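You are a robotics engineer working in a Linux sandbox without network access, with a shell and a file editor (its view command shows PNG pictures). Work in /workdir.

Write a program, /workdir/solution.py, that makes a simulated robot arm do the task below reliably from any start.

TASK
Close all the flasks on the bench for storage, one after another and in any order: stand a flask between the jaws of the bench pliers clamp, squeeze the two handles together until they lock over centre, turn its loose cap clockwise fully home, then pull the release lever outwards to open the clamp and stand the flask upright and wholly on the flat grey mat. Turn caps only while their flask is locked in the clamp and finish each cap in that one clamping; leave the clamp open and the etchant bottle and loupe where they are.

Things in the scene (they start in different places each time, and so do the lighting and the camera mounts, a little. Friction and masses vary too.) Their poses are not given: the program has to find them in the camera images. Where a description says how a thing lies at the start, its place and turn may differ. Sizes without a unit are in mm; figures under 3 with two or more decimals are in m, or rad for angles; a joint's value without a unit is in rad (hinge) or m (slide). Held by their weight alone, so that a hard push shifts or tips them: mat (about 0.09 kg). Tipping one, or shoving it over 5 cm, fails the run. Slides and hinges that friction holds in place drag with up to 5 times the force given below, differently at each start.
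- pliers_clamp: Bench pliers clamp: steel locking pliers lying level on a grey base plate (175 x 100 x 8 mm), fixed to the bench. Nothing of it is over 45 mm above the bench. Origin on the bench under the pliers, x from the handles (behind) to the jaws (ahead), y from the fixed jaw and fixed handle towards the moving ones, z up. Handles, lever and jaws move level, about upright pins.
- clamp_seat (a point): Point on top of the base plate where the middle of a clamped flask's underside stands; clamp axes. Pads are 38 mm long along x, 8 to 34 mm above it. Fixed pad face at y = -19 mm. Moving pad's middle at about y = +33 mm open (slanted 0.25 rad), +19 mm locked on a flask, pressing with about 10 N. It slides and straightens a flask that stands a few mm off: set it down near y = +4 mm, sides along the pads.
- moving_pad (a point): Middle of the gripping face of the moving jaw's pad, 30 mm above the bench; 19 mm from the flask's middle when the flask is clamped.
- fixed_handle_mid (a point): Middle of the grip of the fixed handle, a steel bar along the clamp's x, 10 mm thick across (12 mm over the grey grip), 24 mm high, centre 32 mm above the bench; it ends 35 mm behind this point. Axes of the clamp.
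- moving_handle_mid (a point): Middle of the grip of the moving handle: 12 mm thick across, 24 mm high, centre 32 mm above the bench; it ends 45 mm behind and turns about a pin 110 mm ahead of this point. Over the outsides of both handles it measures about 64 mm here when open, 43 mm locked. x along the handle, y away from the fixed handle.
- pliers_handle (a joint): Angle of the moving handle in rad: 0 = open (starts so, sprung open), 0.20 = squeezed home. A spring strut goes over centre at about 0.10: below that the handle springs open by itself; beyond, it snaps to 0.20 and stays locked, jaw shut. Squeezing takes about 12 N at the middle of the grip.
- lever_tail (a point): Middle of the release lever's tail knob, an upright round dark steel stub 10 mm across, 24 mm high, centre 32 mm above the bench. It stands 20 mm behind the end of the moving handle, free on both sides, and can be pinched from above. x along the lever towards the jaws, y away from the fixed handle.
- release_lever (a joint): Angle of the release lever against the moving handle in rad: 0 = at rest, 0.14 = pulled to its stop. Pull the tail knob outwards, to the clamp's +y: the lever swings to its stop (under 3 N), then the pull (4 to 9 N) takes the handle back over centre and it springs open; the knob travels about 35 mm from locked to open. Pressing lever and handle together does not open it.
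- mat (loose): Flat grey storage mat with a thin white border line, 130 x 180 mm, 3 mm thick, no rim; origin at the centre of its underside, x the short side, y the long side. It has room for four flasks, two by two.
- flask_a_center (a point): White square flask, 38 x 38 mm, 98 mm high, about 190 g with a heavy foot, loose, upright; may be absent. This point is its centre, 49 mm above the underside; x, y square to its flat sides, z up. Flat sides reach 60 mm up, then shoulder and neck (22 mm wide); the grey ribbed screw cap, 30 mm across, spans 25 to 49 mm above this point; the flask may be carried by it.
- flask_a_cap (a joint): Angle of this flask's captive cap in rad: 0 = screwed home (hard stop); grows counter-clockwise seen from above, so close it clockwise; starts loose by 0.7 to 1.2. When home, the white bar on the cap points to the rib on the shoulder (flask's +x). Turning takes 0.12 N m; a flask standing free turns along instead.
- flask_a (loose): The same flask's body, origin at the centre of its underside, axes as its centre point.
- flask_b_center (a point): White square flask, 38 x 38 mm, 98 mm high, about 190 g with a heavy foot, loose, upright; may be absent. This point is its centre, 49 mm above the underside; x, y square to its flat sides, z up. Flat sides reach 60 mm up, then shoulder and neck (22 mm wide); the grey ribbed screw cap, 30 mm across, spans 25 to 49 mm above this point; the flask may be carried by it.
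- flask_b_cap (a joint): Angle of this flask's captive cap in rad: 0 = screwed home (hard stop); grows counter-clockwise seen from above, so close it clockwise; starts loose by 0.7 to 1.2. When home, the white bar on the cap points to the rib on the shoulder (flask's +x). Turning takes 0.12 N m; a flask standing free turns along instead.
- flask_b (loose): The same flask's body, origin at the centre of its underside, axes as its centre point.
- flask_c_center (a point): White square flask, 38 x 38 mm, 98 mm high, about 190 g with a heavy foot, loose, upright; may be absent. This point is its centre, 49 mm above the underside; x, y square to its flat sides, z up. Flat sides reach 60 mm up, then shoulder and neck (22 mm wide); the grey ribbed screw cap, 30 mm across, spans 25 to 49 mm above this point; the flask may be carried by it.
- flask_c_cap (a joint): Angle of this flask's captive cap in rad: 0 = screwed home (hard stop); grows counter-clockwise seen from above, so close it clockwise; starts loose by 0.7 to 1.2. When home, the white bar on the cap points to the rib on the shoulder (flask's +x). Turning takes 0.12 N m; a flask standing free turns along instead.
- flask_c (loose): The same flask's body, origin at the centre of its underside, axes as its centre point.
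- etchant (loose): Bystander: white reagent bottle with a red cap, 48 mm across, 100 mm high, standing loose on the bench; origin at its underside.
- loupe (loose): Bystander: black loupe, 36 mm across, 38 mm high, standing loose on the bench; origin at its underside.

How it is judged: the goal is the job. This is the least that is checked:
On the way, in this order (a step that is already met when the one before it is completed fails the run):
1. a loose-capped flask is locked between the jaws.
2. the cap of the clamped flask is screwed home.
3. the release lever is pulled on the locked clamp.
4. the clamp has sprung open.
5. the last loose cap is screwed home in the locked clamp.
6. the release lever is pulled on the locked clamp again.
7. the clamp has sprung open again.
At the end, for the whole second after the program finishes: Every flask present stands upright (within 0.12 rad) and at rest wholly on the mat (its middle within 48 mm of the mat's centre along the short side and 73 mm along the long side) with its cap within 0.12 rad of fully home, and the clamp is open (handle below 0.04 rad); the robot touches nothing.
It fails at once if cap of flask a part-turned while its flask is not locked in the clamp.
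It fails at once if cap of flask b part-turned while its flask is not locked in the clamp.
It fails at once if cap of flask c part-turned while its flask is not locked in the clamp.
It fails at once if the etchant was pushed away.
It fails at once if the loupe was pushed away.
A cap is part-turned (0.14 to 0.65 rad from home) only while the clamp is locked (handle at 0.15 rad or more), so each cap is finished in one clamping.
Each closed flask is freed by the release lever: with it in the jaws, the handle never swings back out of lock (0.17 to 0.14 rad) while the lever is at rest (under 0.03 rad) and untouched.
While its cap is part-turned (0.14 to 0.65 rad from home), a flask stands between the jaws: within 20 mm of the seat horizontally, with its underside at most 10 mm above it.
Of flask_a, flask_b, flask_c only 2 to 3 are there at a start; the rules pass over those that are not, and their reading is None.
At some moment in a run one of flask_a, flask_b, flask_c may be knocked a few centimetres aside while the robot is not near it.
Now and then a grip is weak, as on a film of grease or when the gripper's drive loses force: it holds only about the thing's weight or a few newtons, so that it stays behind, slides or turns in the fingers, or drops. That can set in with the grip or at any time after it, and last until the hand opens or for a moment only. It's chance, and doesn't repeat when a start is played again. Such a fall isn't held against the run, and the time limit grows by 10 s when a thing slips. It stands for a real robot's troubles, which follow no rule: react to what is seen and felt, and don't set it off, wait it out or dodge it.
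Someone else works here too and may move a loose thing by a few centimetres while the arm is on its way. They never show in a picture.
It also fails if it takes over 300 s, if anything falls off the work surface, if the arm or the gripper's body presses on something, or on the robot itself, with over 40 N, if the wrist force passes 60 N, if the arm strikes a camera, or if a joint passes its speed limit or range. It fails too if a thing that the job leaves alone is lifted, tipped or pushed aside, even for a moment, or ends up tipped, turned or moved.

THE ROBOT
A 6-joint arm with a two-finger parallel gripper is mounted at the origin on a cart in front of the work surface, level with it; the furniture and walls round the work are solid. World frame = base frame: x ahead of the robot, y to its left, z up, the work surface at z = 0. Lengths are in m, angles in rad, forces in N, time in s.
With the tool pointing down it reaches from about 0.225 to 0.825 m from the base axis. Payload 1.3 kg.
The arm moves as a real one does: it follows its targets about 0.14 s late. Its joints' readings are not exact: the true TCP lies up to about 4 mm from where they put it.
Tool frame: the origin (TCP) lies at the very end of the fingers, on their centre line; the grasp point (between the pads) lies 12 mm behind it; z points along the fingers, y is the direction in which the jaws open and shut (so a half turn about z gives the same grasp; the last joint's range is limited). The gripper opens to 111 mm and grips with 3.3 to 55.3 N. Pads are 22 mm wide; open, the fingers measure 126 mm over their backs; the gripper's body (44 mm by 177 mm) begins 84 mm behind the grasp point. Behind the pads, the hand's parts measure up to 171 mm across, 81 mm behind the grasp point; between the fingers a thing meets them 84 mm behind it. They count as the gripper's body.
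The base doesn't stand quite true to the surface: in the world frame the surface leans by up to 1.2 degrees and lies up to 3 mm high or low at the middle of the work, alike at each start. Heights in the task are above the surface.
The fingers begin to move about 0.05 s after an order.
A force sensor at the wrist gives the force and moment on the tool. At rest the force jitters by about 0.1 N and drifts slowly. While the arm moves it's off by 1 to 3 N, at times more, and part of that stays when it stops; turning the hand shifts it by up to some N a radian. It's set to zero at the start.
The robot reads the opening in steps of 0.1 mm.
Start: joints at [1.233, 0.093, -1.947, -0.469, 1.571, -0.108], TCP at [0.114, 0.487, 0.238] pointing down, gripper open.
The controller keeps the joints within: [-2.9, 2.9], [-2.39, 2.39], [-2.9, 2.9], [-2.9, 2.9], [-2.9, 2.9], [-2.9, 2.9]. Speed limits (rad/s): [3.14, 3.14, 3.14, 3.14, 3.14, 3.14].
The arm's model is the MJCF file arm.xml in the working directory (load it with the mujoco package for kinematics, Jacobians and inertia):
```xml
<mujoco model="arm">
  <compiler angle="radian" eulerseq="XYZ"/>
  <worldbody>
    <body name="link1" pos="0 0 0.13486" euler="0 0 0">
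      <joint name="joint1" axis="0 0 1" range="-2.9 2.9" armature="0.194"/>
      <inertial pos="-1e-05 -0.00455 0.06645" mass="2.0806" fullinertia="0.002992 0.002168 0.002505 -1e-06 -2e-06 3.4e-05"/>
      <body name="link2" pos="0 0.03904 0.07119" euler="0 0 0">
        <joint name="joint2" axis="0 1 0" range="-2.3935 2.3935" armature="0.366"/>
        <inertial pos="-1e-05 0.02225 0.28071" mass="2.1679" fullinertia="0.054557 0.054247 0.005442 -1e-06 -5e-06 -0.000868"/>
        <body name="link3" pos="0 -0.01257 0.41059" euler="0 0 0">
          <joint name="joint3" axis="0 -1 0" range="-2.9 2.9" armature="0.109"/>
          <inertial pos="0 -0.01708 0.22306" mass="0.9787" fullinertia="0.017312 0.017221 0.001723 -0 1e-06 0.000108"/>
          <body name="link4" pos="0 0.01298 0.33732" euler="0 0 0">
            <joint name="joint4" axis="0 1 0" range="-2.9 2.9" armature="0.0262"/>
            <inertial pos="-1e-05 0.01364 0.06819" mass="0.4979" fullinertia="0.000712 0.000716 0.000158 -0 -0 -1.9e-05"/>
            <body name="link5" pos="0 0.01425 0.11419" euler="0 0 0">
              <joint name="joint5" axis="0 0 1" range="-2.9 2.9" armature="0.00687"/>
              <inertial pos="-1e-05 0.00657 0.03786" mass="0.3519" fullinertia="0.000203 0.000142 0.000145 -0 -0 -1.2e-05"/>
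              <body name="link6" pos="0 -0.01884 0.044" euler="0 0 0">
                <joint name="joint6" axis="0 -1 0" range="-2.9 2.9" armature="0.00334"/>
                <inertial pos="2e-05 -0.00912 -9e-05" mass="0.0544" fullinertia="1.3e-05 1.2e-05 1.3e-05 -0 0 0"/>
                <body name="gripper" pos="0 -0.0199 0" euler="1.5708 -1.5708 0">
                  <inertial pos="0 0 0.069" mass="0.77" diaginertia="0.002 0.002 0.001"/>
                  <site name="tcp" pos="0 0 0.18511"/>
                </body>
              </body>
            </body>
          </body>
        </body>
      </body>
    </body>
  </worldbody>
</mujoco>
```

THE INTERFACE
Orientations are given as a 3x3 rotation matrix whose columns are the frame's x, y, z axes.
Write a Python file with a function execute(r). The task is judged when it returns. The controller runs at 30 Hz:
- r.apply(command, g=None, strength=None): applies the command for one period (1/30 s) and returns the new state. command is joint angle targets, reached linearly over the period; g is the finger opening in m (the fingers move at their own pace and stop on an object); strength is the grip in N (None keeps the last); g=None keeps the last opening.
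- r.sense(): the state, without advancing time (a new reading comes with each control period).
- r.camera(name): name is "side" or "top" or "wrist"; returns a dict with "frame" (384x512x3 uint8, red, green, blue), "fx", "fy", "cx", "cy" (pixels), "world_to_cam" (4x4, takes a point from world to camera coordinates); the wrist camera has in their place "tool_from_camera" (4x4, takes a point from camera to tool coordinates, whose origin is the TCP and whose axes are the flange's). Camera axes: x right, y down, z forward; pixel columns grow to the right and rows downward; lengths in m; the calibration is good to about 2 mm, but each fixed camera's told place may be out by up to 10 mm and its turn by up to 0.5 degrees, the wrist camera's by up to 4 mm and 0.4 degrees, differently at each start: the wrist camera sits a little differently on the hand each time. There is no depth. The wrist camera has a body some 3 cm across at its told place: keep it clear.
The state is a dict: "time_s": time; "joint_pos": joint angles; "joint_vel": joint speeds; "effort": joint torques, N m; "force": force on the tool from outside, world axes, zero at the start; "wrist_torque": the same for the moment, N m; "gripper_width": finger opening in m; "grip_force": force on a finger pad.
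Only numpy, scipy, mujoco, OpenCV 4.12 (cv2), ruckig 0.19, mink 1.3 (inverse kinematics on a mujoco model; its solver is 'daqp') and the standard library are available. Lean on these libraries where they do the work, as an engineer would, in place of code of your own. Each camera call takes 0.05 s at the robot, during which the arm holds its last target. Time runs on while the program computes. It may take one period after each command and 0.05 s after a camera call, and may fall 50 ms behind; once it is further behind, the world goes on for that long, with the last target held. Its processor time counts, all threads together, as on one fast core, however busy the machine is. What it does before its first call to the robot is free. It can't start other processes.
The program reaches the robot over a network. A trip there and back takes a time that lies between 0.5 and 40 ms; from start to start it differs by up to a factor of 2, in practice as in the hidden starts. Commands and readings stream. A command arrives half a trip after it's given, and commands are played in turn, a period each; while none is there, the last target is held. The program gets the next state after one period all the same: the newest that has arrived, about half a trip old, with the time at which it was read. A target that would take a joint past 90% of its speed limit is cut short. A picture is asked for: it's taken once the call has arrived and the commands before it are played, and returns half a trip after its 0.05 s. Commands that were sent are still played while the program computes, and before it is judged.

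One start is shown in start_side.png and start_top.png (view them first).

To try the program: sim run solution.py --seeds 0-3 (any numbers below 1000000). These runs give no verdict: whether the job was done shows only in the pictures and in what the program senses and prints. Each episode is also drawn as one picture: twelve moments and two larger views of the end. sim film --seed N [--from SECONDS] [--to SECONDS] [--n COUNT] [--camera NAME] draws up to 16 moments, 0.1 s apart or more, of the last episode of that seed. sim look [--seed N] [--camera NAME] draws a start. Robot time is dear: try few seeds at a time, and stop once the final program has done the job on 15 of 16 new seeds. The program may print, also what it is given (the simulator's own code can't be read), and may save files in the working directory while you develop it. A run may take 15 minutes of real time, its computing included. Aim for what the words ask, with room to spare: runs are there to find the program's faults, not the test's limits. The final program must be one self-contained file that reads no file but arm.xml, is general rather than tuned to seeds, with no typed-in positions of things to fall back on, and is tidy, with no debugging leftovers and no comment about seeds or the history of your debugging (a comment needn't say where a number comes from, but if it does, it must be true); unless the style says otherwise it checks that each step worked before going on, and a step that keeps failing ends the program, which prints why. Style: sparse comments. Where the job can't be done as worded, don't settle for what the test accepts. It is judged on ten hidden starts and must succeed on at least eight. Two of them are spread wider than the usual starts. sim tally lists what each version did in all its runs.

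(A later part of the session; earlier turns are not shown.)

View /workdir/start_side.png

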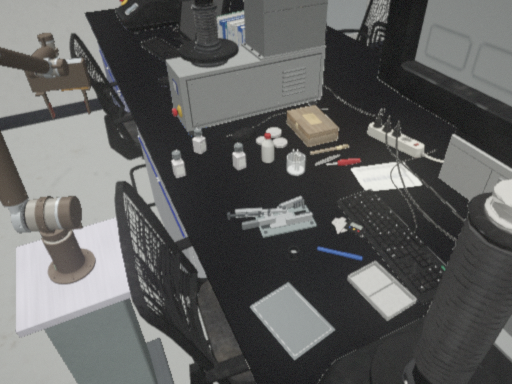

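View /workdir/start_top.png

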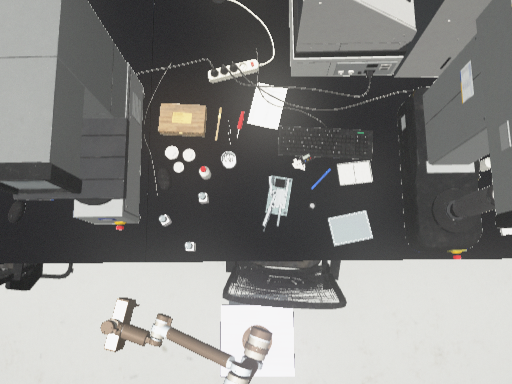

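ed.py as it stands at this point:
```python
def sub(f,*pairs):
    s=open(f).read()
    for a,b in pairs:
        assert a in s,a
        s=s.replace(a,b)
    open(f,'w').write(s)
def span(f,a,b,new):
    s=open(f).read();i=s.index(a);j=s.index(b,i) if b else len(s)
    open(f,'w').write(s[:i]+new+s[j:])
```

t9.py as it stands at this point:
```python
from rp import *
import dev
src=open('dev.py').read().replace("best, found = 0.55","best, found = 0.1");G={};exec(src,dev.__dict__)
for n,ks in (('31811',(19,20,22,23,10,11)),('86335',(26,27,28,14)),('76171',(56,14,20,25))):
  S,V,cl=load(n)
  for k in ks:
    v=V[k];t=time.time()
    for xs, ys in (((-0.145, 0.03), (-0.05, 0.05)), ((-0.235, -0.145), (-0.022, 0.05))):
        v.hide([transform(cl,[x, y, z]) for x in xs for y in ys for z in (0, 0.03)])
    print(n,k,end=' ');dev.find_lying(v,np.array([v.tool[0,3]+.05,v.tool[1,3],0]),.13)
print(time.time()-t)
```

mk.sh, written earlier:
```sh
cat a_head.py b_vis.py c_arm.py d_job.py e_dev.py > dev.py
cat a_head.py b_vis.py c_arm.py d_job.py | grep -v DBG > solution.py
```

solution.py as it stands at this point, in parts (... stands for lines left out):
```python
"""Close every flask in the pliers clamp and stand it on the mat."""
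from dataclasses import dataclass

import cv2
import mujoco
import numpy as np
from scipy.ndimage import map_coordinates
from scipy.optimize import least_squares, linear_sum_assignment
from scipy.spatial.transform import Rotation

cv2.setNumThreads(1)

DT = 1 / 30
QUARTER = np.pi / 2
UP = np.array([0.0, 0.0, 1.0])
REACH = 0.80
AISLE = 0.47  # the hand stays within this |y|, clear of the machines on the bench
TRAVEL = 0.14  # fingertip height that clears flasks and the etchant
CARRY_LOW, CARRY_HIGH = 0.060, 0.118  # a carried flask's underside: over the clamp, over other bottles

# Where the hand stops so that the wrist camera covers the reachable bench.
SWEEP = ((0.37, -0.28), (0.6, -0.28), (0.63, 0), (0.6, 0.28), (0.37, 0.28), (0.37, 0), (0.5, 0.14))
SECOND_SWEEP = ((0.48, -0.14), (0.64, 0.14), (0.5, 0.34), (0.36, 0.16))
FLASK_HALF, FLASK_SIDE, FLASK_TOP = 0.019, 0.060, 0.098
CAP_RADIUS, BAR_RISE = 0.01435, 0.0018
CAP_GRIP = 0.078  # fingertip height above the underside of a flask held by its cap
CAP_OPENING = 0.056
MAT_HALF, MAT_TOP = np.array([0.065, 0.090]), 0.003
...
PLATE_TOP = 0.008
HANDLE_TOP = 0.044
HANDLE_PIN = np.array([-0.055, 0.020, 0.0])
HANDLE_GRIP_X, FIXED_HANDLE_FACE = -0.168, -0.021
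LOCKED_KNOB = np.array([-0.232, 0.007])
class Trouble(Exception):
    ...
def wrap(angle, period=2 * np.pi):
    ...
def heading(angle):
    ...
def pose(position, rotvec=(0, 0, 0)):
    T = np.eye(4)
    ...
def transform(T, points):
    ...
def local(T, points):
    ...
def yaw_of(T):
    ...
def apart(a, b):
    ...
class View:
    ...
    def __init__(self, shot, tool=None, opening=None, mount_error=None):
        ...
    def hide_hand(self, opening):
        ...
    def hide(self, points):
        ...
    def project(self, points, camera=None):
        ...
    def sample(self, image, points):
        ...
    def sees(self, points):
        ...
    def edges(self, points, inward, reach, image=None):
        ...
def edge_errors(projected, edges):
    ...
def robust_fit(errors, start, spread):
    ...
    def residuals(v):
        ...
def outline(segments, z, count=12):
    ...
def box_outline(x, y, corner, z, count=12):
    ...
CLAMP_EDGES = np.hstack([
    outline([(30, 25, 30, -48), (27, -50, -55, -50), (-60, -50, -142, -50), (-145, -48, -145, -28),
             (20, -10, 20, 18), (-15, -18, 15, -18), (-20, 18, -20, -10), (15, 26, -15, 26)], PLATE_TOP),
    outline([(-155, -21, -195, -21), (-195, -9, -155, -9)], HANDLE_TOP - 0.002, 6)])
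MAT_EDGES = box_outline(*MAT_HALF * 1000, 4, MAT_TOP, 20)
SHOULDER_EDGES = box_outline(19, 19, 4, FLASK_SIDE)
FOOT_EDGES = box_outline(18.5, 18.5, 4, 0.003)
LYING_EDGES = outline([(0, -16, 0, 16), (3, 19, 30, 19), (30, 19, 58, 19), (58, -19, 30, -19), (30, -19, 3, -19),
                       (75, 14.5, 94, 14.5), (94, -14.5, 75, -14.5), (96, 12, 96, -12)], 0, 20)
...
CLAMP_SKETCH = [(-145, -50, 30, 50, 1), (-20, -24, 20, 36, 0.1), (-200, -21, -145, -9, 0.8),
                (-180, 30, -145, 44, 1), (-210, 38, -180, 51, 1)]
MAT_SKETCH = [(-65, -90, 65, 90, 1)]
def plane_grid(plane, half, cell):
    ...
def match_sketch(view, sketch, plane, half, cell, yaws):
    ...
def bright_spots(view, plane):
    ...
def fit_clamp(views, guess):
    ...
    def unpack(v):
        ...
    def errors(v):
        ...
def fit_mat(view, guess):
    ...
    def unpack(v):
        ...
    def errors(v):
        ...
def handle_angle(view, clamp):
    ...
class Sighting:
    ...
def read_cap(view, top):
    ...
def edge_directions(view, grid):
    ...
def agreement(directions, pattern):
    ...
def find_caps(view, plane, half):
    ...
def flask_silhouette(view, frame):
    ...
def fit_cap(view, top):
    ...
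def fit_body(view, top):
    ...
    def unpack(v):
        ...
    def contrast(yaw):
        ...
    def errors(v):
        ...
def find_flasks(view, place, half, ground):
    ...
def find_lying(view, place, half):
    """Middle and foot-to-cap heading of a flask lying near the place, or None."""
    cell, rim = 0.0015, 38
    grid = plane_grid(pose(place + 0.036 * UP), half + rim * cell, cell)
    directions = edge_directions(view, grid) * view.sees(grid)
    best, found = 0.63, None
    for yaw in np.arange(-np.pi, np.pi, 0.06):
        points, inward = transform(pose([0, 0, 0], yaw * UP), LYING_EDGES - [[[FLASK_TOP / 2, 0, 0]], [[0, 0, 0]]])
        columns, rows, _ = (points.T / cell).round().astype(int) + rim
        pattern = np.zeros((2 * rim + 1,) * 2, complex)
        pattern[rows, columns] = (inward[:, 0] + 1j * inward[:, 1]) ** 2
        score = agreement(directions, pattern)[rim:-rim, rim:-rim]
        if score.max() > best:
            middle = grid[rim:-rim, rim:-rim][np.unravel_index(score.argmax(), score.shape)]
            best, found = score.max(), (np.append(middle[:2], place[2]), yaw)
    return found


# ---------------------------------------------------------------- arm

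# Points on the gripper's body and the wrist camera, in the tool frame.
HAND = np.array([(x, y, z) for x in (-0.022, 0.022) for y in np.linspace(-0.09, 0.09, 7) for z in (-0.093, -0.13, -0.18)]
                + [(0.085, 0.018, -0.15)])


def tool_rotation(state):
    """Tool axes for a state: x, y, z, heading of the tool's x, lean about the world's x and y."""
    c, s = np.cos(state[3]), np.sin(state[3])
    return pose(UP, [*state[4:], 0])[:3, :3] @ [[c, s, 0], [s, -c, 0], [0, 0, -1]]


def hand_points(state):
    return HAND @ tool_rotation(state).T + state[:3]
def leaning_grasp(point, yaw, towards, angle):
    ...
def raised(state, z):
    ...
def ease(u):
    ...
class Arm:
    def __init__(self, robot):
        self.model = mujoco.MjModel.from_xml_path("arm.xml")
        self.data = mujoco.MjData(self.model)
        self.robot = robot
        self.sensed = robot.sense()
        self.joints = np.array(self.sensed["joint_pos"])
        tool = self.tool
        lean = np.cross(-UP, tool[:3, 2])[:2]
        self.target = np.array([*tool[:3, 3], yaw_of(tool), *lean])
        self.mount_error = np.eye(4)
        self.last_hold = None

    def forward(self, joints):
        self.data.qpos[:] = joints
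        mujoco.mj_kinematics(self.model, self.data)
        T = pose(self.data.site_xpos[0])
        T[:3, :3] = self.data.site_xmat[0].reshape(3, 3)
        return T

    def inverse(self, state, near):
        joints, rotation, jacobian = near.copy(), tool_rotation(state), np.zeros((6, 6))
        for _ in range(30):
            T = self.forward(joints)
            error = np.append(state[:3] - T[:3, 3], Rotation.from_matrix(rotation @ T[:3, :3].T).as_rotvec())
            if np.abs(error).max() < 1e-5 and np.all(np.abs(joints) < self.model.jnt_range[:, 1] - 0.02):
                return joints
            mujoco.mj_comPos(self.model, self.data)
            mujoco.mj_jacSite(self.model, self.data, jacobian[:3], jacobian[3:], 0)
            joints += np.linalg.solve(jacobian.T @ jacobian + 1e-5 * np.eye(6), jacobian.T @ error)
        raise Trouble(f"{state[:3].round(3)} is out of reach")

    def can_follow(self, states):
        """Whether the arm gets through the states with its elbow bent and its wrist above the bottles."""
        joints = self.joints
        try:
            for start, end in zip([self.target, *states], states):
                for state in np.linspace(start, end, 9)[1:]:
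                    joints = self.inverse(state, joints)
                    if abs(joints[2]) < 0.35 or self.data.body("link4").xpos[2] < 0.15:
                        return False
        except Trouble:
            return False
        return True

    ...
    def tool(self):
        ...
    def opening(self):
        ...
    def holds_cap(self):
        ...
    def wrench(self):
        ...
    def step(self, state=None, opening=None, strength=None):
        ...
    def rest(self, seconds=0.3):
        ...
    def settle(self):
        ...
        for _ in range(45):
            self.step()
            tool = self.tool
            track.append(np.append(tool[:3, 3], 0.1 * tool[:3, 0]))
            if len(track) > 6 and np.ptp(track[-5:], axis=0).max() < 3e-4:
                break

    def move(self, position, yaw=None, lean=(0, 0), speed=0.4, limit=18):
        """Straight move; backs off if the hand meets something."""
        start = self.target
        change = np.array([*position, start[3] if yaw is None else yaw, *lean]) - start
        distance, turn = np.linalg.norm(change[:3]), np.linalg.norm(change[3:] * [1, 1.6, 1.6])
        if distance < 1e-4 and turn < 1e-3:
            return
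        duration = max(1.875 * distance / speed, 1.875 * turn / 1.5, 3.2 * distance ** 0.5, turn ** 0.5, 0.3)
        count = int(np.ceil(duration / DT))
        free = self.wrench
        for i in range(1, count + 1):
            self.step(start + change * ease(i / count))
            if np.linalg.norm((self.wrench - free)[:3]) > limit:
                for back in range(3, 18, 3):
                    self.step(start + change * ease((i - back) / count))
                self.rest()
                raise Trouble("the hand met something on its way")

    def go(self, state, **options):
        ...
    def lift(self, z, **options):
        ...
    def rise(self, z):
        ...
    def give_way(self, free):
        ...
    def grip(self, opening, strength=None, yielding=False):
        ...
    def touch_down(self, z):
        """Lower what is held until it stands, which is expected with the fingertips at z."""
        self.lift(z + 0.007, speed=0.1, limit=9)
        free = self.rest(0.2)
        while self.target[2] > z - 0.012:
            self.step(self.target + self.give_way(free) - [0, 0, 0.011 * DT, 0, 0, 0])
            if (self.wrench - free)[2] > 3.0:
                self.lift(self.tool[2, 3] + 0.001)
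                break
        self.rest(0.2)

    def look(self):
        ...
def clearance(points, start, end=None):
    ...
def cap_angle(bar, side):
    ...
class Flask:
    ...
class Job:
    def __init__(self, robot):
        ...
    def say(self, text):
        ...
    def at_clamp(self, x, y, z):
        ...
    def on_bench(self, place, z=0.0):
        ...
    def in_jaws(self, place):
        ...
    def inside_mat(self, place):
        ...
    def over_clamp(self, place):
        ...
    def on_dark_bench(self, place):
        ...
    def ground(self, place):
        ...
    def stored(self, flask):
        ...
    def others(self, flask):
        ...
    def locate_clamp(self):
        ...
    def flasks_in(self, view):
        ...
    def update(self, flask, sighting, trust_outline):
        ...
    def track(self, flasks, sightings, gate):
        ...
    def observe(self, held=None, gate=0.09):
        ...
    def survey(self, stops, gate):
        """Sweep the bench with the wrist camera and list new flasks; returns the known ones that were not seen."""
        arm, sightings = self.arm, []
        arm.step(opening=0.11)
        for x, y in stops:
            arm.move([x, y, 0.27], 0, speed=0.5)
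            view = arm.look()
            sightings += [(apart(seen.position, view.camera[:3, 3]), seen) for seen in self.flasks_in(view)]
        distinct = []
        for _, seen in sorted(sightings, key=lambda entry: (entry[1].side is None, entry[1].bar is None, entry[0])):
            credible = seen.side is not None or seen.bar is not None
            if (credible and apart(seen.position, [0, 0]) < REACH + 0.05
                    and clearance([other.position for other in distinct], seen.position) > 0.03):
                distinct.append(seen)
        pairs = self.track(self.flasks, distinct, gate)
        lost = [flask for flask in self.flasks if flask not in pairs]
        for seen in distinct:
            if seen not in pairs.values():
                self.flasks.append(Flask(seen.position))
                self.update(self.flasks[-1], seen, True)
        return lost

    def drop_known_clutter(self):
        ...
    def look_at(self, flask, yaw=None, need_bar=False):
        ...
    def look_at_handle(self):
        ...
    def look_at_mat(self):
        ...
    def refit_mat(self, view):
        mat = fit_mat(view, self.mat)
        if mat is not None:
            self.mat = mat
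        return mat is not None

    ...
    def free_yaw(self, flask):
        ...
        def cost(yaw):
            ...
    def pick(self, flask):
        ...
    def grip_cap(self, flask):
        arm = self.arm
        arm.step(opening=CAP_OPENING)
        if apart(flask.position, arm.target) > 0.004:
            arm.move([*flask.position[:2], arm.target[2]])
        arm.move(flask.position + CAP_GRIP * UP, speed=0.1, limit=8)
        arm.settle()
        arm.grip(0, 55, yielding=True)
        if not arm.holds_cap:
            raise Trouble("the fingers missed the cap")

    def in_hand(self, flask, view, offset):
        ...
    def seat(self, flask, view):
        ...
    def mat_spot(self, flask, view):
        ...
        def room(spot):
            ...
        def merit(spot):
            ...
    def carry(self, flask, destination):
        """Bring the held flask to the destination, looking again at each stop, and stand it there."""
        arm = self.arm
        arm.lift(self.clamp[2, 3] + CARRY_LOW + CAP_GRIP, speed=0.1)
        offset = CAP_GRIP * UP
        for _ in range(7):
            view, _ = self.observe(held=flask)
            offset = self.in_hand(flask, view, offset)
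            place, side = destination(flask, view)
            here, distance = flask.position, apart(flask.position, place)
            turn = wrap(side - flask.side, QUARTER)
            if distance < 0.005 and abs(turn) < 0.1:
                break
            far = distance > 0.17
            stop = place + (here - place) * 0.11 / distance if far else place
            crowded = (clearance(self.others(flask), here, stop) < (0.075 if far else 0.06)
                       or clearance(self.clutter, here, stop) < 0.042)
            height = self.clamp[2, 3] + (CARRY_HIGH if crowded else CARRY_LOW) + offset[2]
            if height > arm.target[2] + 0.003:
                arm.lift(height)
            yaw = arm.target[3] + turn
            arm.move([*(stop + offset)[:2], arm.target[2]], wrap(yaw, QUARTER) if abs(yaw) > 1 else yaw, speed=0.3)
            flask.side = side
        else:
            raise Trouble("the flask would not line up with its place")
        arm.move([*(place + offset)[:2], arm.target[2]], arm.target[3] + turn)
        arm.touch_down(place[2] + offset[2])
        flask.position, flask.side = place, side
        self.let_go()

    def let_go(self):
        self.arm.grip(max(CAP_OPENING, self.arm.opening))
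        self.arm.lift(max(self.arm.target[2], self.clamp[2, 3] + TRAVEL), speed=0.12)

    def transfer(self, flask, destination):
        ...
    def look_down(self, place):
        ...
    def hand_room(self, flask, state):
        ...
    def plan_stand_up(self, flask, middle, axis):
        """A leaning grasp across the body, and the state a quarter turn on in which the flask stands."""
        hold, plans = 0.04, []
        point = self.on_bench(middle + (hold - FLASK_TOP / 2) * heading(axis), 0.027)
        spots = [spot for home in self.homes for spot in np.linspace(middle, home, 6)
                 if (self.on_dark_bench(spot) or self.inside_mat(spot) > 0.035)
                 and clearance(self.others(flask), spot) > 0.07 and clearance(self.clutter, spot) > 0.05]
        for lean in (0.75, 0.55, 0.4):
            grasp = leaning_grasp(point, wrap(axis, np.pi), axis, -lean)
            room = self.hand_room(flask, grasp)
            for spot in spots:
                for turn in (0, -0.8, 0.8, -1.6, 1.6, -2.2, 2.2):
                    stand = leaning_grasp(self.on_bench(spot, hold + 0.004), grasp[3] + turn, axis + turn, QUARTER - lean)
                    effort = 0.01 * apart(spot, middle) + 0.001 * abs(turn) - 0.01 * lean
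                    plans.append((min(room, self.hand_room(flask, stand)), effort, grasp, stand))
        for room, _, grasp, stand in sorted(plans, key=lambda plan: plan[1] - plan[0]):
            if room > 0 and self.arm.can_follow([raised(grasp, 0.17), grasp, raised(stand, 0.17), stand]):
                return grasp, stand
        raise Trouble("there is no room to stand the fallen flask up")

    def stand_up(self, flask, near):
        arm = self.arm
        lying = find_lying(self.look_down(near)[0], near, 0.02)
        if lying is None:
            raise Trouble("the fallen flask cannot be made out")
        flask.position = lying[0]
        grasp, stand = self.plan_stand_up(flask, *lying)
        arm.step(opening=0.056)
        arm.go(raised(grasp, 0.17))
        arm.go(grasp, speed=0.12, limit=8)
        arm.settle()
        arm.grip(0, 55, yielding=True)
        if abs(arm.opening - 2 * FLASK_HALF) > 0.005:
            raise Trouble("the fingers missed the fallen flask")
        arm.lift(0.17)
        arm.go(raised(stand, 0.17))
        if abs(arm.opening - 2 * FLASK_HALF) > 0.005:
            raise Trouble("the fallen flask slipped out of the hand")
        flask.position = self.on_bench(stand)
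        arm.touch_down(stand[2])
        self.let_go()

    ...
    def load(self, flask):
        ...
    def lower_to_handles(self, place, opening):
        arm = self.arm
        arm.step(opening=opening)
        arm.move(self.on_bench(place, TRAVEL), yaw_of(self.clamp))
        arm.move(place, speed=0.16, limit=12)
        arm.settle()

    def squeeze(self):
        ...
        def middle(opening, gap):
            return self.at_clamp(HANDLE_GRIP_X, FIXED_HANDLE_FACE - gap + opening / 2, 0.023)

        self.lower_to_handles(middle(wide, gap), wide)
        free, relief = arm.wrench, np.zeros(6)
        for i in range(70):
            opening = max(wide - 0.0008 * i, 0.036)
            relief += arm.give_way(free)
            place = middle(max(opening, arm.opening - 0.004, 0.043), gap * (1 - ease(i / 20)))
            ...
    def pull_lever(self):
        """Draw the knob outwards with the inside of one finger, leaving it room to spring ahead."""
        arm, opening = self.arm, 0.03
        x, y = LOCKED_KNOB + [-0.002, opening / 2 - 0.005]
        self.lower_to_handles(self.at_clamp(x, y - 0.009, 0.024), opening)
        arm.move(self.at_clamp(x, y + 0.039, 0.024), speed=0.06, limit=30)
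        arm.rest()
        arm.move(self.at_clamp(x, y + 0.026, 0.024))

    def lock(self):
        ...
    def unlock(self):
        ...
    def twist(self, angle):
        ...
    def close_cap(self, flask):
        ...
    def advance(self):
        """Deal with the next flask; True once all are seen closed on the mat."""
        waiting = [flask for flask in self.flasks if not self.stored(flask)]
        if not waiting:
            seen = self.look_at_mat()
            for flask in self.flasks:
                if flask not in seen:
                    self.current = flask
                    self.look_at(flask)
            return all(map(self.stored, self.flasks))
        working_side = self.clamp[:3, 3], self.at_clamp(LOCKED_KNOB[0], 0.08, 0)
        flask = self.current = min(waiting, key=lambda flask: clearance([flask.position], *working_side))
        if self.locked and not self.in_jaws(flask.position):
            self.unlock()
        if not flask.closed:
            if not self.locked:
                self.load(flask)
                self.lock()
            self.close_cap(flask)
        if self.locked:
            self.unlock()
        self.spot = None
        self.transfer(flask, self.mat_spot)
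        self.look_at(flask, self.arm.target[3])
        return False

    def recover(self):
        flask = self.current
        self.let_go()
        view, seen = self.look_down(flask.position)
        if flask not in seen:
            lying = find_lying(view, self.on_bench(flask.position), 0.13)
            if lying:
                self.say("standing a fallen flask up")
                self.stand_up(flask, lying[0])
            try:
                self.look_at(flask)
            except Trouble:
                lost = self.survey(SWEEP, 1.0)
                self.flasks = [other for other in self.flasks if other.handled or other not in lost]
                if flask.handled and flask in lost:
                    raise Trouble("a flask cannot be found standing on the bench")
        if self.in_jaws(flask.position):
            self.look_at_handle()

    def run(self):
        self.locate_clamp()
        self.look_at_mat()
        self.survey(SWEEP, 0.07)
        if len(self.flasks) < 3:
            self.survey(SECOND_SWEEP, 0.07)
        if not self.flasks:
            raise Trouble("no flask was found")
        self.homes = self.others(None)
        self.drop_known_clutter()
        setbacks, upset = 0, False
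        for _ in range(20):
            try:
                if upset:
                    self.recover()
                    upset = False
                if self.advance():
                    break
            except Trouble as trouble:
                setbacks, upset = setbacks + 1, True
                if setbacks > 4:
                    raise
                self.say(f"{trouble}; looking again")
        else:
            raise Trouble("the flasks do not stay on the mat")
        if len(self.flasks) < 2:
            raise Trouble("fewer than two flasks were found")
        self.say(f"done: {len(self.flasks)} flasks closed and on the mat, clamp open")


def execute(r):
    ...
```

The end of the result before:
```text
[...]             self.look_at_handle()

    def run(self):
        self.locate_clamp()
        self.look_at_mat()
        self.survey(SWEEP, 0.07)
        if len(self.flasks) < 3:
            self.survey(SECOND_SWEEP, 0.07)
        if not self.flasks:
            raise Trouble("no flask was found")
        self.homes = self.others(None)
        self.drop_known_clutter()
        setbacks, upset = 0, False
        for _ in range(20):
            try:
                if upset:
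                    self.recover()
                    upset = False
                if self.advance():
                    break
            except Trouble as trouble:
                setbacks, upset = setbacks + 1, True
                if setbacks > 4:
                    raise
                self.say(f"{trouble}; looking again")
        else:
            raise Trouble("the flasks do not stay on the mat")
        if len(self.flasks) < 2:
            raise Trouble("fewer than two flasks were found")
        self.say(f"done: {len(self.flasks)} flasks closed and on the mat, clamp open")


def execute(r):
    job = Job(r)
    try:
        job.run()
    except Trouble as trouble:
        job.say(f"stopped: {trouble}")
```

```bash
cd /workdir; python - <<'E'
from ed import *
sub('a_head.py',("import mujoco\nimport numpy as np\n","import mink\nimport mujoco\nimport numpy as np\nfrom ruckig import InputParameter, Ruckig, Trajectory\n"),("from scipy.spatial.transform import Rotation\n",""))
f='c_arm.py'
span(f,"HAND = ","\n\ndef tool_rotation",'''HAND = np.array([(x, y, z) for x in (-0.022, 0.022) for y in np.linspace(-0.09, 0.09, 7)
                 for z in (-0.093, -0.13, -0.18)] + [(0.085, 0.018, -0.15)])
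''')
span(f,"def ease","class Arm",'''def progress(distance, turn, speed):
    """Share of a straight, jerk-limited move that is done after each control period."""
    limits = np.minimum(np.array([speed, 0.55, 4]) / max(distance, 1e-4), np.array([1.1, 4, 30]) / max(turn, 1e-3))
    request, trajectory = InputParameter(1), Trajectory(1)
    request.current_position, request.target_position = [0.0], [1.0]
    request.max_velocity, request.max_acceleration, request.max_jerk = limits[:, None].tolist()
    Ruckig(1).calculate(request, trajectory)
    times = np.linspace(0, trajectory.duration, int(trajectory.duration / DT) + 2)
    return [trajectory.at_time(t)[0][0] for t in times[1:]]


''')
span(f,"    def forward","    def can_follow",'''    def forward(self, joints):
        self.kinematics.update(np.array(joints))
        return self.kinematics.get_transform_frame_to_world("tcp", "site").as_matrix()

    def inverse(self, state, near):
        kinematics = self.kinematics
        kinematics.update(near)
        rotation = mink.SO3.from_matrix(tool_rotation(state))
        self.task.set_target(mink.SE3.from_rotation_and_translation(rotation, state[:3]))
        for _ in range(30):
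            if np.abs(self.task.compute_error(kinematics)).max() < 2e-5:
                return kinematics.q
            velocity = mink.solve_ik(kinematics, [self.task], 1.0, "daqp", damping=1e-5, limits=self.limits)
            kinematics.integrate_inplace(velocity, 1.0)
        raise Trouble(f"{state[:3].round(3)} is out of reach")

''')
sub(f,('''        self.model = mujoco.MjModel.from_xml_path("arm.xml")
        self.data = mujoco.MjData(self.model)
''','''        model = mujoco.MjModel.from_xml_path("arm.xml")
        self.kinematics = mink.Configuration(model)
        self.task = mink.FrameTask("tcp", "site", position_cost=1.0, orientation_cost=1.0)
        self.limits = [mink.ConfigurationLimit(model, min_distance_from_limits=0.05)]
'''),("self.data.body","self.kinematics.data.body"),("speed=0.4,","speed=0.3,"),("speed=0.1, limit=9","speed=0.06, limit=9"))
span(f,"        duration = max","                self.rest()\n                raise",'''        free, shares = self.wrench, progress(distance, turn, speed)
        for i, share in enumerate(shares):
            self.step(start + change * share)
            if np.linalg.norm((self.wrench - free)[:3]) > limit:
                for earlier in shares[i::-2][1:8]:
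                    self.step(start + change * earlier)
''')
sub('d_job.py',("speed=0.3)","speed=0.2)"),("speed=0.5","speed=0.35"),("speed=0.06, limit=30","speed=0.04, limit=30"),("speed=0.1,","speed=0.06,"),("speed=0.1)","speed=0.07)"),("speed=0.12","speed=0.08"),("speed=0.16","speed=0.1"),
("gap * (1 - ease(i / 20))","gap * max(1 - i / 20, 0)"),
('''key=lambda flask: clearance([flask.position], *working_side))''','''key=lambda flask: (not self.in_jaws(flask.position),
                                                               clearance([flask.position], *working_side)))'''),
('''                for turn in (0, -0.8''','''                held_at = self.on_bench(spot, hold + 0.004)
                for turn in (0, -0.8'''),("leaning_grasp(self.on_bench(spot, hold + 0.004),","leaning_grasp(held_at,"),
('''        mat = fit_mat(view, self.mat)
''','''        mat = fit_mat(view, self.mat)
'''))
E
sh mk.sh; awk 'length>120{print FNR}' solution.py; python - <<'E'
from solution import *
import time
class R:
    q=np.array([1.233, 0.093, -1.947, -0.469, 1.571, -0.108]);n=0;m=0
    def sense(s):return dict(joint_pos=s.q,gripper_width=.1,force=np.zeros(3),wrist_torque=np.zeros(3))
    def apply(s,q,**k):s.m=max(s.m,abs(q-s.q).max()*30);s.q=q;s.n+=1;return s.sense()
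r=R();a=Arm(r);t=time.time();a.move([.6,-.1,.27],1.5);a.move([.4,-.4,.1],0);print(a.tool.round(3),r.n,r.m,(time.time()-t)/r.n,a.can_follow([np.array([1,0,.2,0,0,0])]),a.can_follow([np.array([.5,0,.2,3.5,0,0])]),progress(0,.03,.3))
E
sim run solution.py --seeds 100-103
```

```text
[[ 1.   0.  -0.   0.4]
 [ 0.  -1.   0.  -0.4]
 [-0.  -0.  -1.   0.1]
 [ 0.   0.   0.   1. ]] 158 0.816123943995567 0.0007834419419493856 False False [0.005333333333333332, 0.04266666666666666, 0.1426666666666666, 0.30533333333333323, 0.4999999999999998, 0.6946666666666665, 0.8573333333333333, 0.9573333333333331, 0.9946666666666665, 0.9999999999999999]
seed 100: ran (159.76 s, 0.5 s of it while the program computed)
  peaks (forces smoothed over 0.04 s; joint_speed as a share of its limit): {'wrist_N': 8.99, 'joint_speed': 0.5}; upsets: ['flask_c knocked at 8.7 s']
  printed:
     73.1 s: cap home: bar at -0.02 rad, stop felt
    134.1 s: cap home: bar at -0.03 rad, stop felt
    158.3 s: done: 2 flasks closed and on the mat, clamp open
seed 101: ran (118.84 s, 2.29 s of it while the program computed)
  peaks (forces smoothed over 0.04 s; joint_speed as a share of its limit): {'wrist_N': 6.36, 'joint_speed': 0.4}; upsets: ['flask_b knocked at 32.5 s']
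  printed:
     69.0 s: cap home: bar at -0.00 rad, stop felt
    100.6 s: a flask cannot be seen where it was; looking again
    102.4 s: standing a fallen flask up
    104.5 s: the fallen flask cannot be made out; looking again
    106.6 s: standing a fallen flask up
    108.7 s: the fallen flask cannot be made out; looking again
    110.8 s: standing a fallen flask up
    113.0 s: the fallen flask cannot be made out; looking again
    115.1 s: standing a fallen flask up
    117.3 s: stopped: the fallen flask cannot be made out
seed 102: ran (156.61 s, 0.37 s of it while the program computed)
  peaks (forces smoothed over 0.04 s; joint_speed as a share of its limit): {'wrist_N': 10.8, 'joint_speed': 0.54}; upsets: ['flask_b was moved 26 mm at 7.0 s', 'flask_c knocked at 11.9 s']
  printed:
     74.0 s: cap home: bar at 0.04 rad, stop felt
    131.0 s: cap home: bar at -0.05 rad, stop felt
    155.2 s: done: 2 flasks closed and on the mat, clamp open
seed 103: ran (183.09 s, 0.82 s of it while the program computed)
  peaks (forces smoothed over 0.04 s; joint_speed as a share of its limit): {'wrist_N': 6.67, 'joint_speed': 0.4}; upsets: ['flask_b knocked at 25.0 s', 'flask_a was moved 18 mm at 32.2 s']
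  printed:
     65.4 s: cap home: bar at 0.03 rad, stop felt
     98.8 s: a flask cannot be seen where it was; looking again
    156.6 s: cap home: bar at 0.01 rad, stop felt
    181.7 s: done: 2 flasks closed and on the mat, clamp open
seed 100 drawn, picture: /workdir/pics/film_30_100.png
seed 101 drawn, picture: /workdir/pics/film_30_101.png
seed 102 drawn, picture: /workdir/pics/film_30_102.png
seed 103 drawn, picture: /workdir/pics/film_30_103.png
4 run
```

```bash
cd /workdir; sed 's/^                self.say(f"{trouble}; looking again")/                self.let_go();self.look_down(self.current.position);raise/' dev.py > i1.py; for s in 101 103; do sim run i1.py --seeds $s | grep -vE "DBG (clamp |squeezed|handle|seated|clamped)"; done
```

View /workdir/pics/film_30_101.png

```text
seed 101: ran (104.11 s, 0.15 s of it while the program computed)
  peaks (forces smoothed over 0.04 s; joint_speed as a share of its limit): {'wrist_N': 6.32, 'joint_speed': 0.4}; upsets: ['flask_b knocked at 32.5 s']
  printed:
     16.2 s: DBG mat [ 0.5389 -0.3598 -0.0012] []
     30.6 s: DBG survey [([0.597, 0.193, 0.001], 0.96, 3), ([0.373, 0.212, 0.002], 1.07, 3)] of 6
     38.7 s: DBG survey [([0.597, 0.192, 0.003], 0.95, 2), ([0.373, 0.212, 0.002], 1.07, 0)] of 2
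     40.9 s: DBG pick [0.5962 0.1916 0.0007] 0.92 yaw 0.00
     49.6 s: DBG placed off [0.     0.0001 0.078 ] turn 0.003 dz 0.0001 from 0.059
     66.6 s: DBG twist 0.935 0.993 drag 0.35 [ 0.07  0.88  1.78 -0.07  0.18  0.68]
     69.0 s: cap home: bar at -0.04 rad, stop felt
     79.0 s: DBG pick [0.6659 0.0971 0.0069] 0.00 yaw -0.00
     90.4 s: DBG placed off [0.     0.0002 0.078 ] turn 0.018 dz -0.0004 from 0.059
     95.8 s: DBG not seen None
     97.3 s: DBG not seen None
     98.9 s: DBG not seen None
    100.7 s: DBG not seen None
    102.5 s: stopped: a flask cannot be seen where it was
    rec 87121
seed 101 drawn, picture: /workdir/pics/film_31_101.png
1 run
seed 103: ran (102.02 s, 0.27 s of it while the program computed)
  peaks (forces smoothed over 0.04 s; joint_speed as a share of its limit): {'wrist_N': 6.66, 'joint_speed': 0.4}; upsets: ['flask_b knocked at 25.0 s', 'flask_a was moved 18 mm at 32.1 s']
  printed:
     16.4 s: DBG mat [ 0.4582 -0.3982 -0.0017] []
     30.8 s: DBG survey [([0.527, 0.212, 0.0], 0.91, 3), ([0.517, 0.241, 0.001], 0.96, 1), ([0.523, 0.409, 0.001], 0.86, 2)] of 6
     33.0 s: DBG pick [ 0.5263  0.2106 -0.0005] 0.88 yaw -1.05
     46.3 s: DBG placed off [-0.0004 -0.0007  0.078 ] turn -0.014 dz -0.0008 from 0.115
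     63.1 s: DBG twist 0.931 1.020 drag 0.58 [-1.45  0.16  2.02 -0.07  0.26  0.81]
     65.5 s: cap home: bar at 0.03 rad, stop felt
     75.5 s: DBG pick [0.6758 0.0866 0.0049] 0.00 yaw 0.00
     87.5 s: DBG placed off [ 0.0004 -0.0005  0.078 ] turn 0.020 dz -0.0007 from 0.057
     93.1 s: DBG not seen None
     94.6 s: DBG not seen None
     96.2 s: DBG not seen None
     98.8 s: DBG not seen None
    100.4 s: stopped: a flask cannot be seen where it was
    rec 78385
seed 103 drawn, picture: /workdir/pics/film_32_103.png
1 run
```

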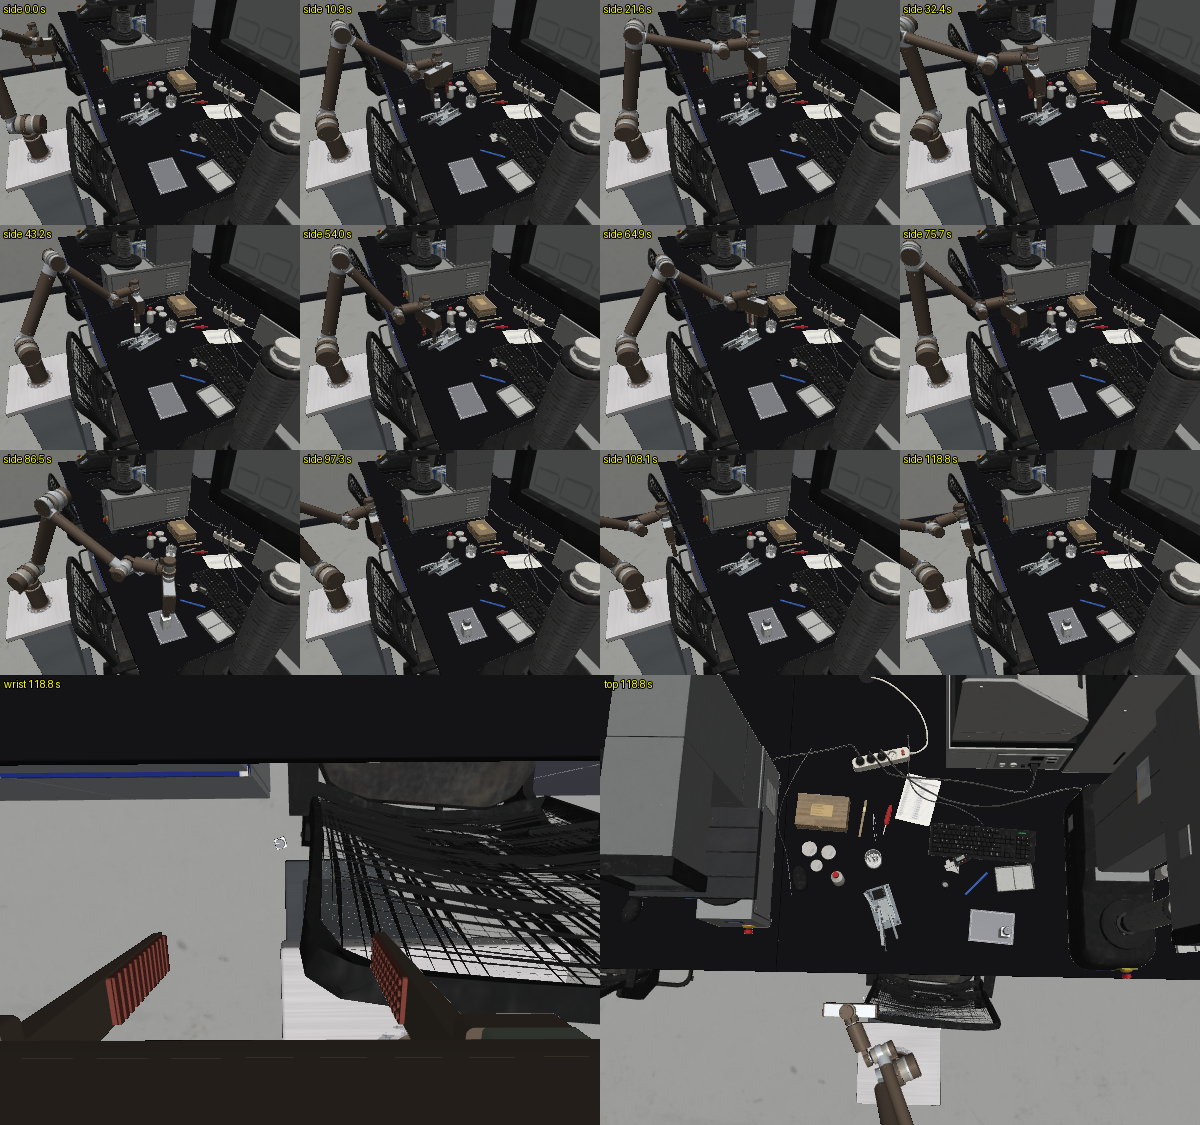

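```bash
cd /workdir; python - <<'E'
from ed import *
sub('b_vis.py',('''    best, found = 0.63, None
''','''    white = cv2.erode(view.sample(view.grey, grid), np.ones((9, 9))) > 140
    possible = white & (grid[..., 0] > NEAREST)
    best, found = 0.63, None
'''),("score = agreement(directions, pattern)[rim","score = (agreement(directions, pattern) * possible)[rim"))
sub('a_head.py',("REACH = 0.80\n","NEAREST, REACH = 0.36, 0.80\n"))
f='d_job.py'
span(f,"        arm, sightings = self.arm, []","        pairs = self.track(self.flasks, distinct",'''        def same(a, b):
            """Close sightings that no picture shows together are one flask, moved between the pictures."""
            together = any(clearance(places, a) < 0.015 and clearance(places, b) < 0.015 for places in pictures)
            return apart(a, b) < (0.03 if together else 0.06)

        arm, sightings, pictures = self.arm, [], []
        arm.step(opening=0.11)
        for x, y in stops:
            arm.move([x, y, 0.27], 0, speed=0.35)
            view = arm.look()
            found = self.flasks_in(view)
            pictures.append([seen.position for seen in found])
            sightings += [(apart(seen.position, view.camera[:3, 3]), seen) for seen in found]
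        distinct = []
        for _, seen in sorted(sightings, key=lambda entry: (entry[1].side is None, entry[1].bar is None, entry[0])):
            credible = seen.side is not None or seen.bar is not None
            if (credible and apart(seen.position, [0, 0]) < REACH + 0.05
                    and not any(same(seen.position, other.position) for other in distinct)):
                distinct.append(seen)
''')
sub(f,('''                self.flasks = [other for other in self.flasks if other.handled or other not in lost]
''','''                for gone in lost:
                    if not gone.handled:
                        self.say(f"the flask seen at {gone.position[:2].round(2)} is no longer on the bench")
                        self.flasks.remove(gone)
'''),("fewer than two flasks were found","only one flask could be found and stored"))
sub(f,("only one flask could be found and stored","fewer than two flasks could be found and stored"))
E
sh mk.sh; awk 'length>120{print FNR}' solution.py; python t9.py | cut -c1-90
(cat dev.py f_inj.py; echo "PLAN={('carry',2):('after',.075,8)}") > i3.py; sim run i3.py --seeds 103 | grep -vE "DBG (clamp|squeezed|handle|seated|placed|twist)"
```

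```text
31811 19 DBG lying 0.63 None
31811 20 DBG lying 0.9018584 (array([0.6424, 0.0797, 0.    ]), np.float64(-0.0215926535897
31811 22 DBG lying 0.9278414 (array([0.6429, 0.081 , 0.    ]), np.float64(-0.0215926535897
31811 23 DBG lying 0.63 None
31811 10 DBG lying 0.63 None
31811 11 DBG lying 0.63 None
86335 26 DBG lying 0.9390074 (array([ 0.6285, -0.0803,  0.    ]), np.float64(-1.7015926535
86335 27 DBG lying 0.9392866 (array([ 0.6291, -0.0813,  0.    ]), np.float64(-1.7015926535
86335 28 DBG lying 0.63 None
86335 14 DBG lying 0.63 None
76171 56 DBG lying 0.63 None
76171 14 DBG lying 0.63 None
76171 20 DBG lying 0.63 None
76171 25 DBG lying 0.63 None
1.0677063465118408
seed 103: ran (173.04 s, 0.59 s of it while the program computed)
  peaks (forces smoothed over 0.04 s; joint_speed as a share of its limit): {'wrist_N': 7.31, 'joint_speed': 0.43}; upsets: ['flask_b knocked at 25.0 s', 'flask_a was moved 18 mm at 40.4 s']
  printed:
     16.3 s: DBG mat [ 0.4583 -0.3982 -0.0017] []
     30.8 s: DBG survey [([0.527, 0.212, -0.0], 0.91, 3), ([0.523, 0.409, 0.001], 0.86, 2)] of 6
     39.2 s: DBG survey [([0.527, 0.212, -0.0], 0.91, 3), ([0.522, 0.408, 0.0], 0.86, 2)] of 5
     41.2 s: DBG pick [ 0.5258  0.2105 -0.0007] 0.89 yaw -0.26
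     73.1 s: cap home: bar at -0.06 rad, stop felt
     83.2 s: DBG pick [0.6771 0.0869 0.0049] 0.00 yaw 0.00
     85.2 s: INJ carry ('after', 0.075, 8)
     90.1 s: the flask slipped out of the hand; looking again
     95.0 s: DBG pick [ 0.6372  0.0052 -0.0044] 0.02 yaw 0.00
    115.0 s: DBG pick [0.522  0.3892 0.0002] 0.87 yaw -0.79
    146.1 s: cap home: bar at 0.01 rad, stop felt
    156.2 s: DBG pick [0.677  0.0869 0.0049] 0.00 yaw 0.00
    171.4 s: DBG mat [ 0.4583 -0.3982 -0.0017] [0.0398, 0.0452]
    171.4 s: done: 2 flasks closed and on the mat, clamp open
    rec 78385
seed 103 drawn, picture: /workdir/pics/film_33_103.png
1 run
```

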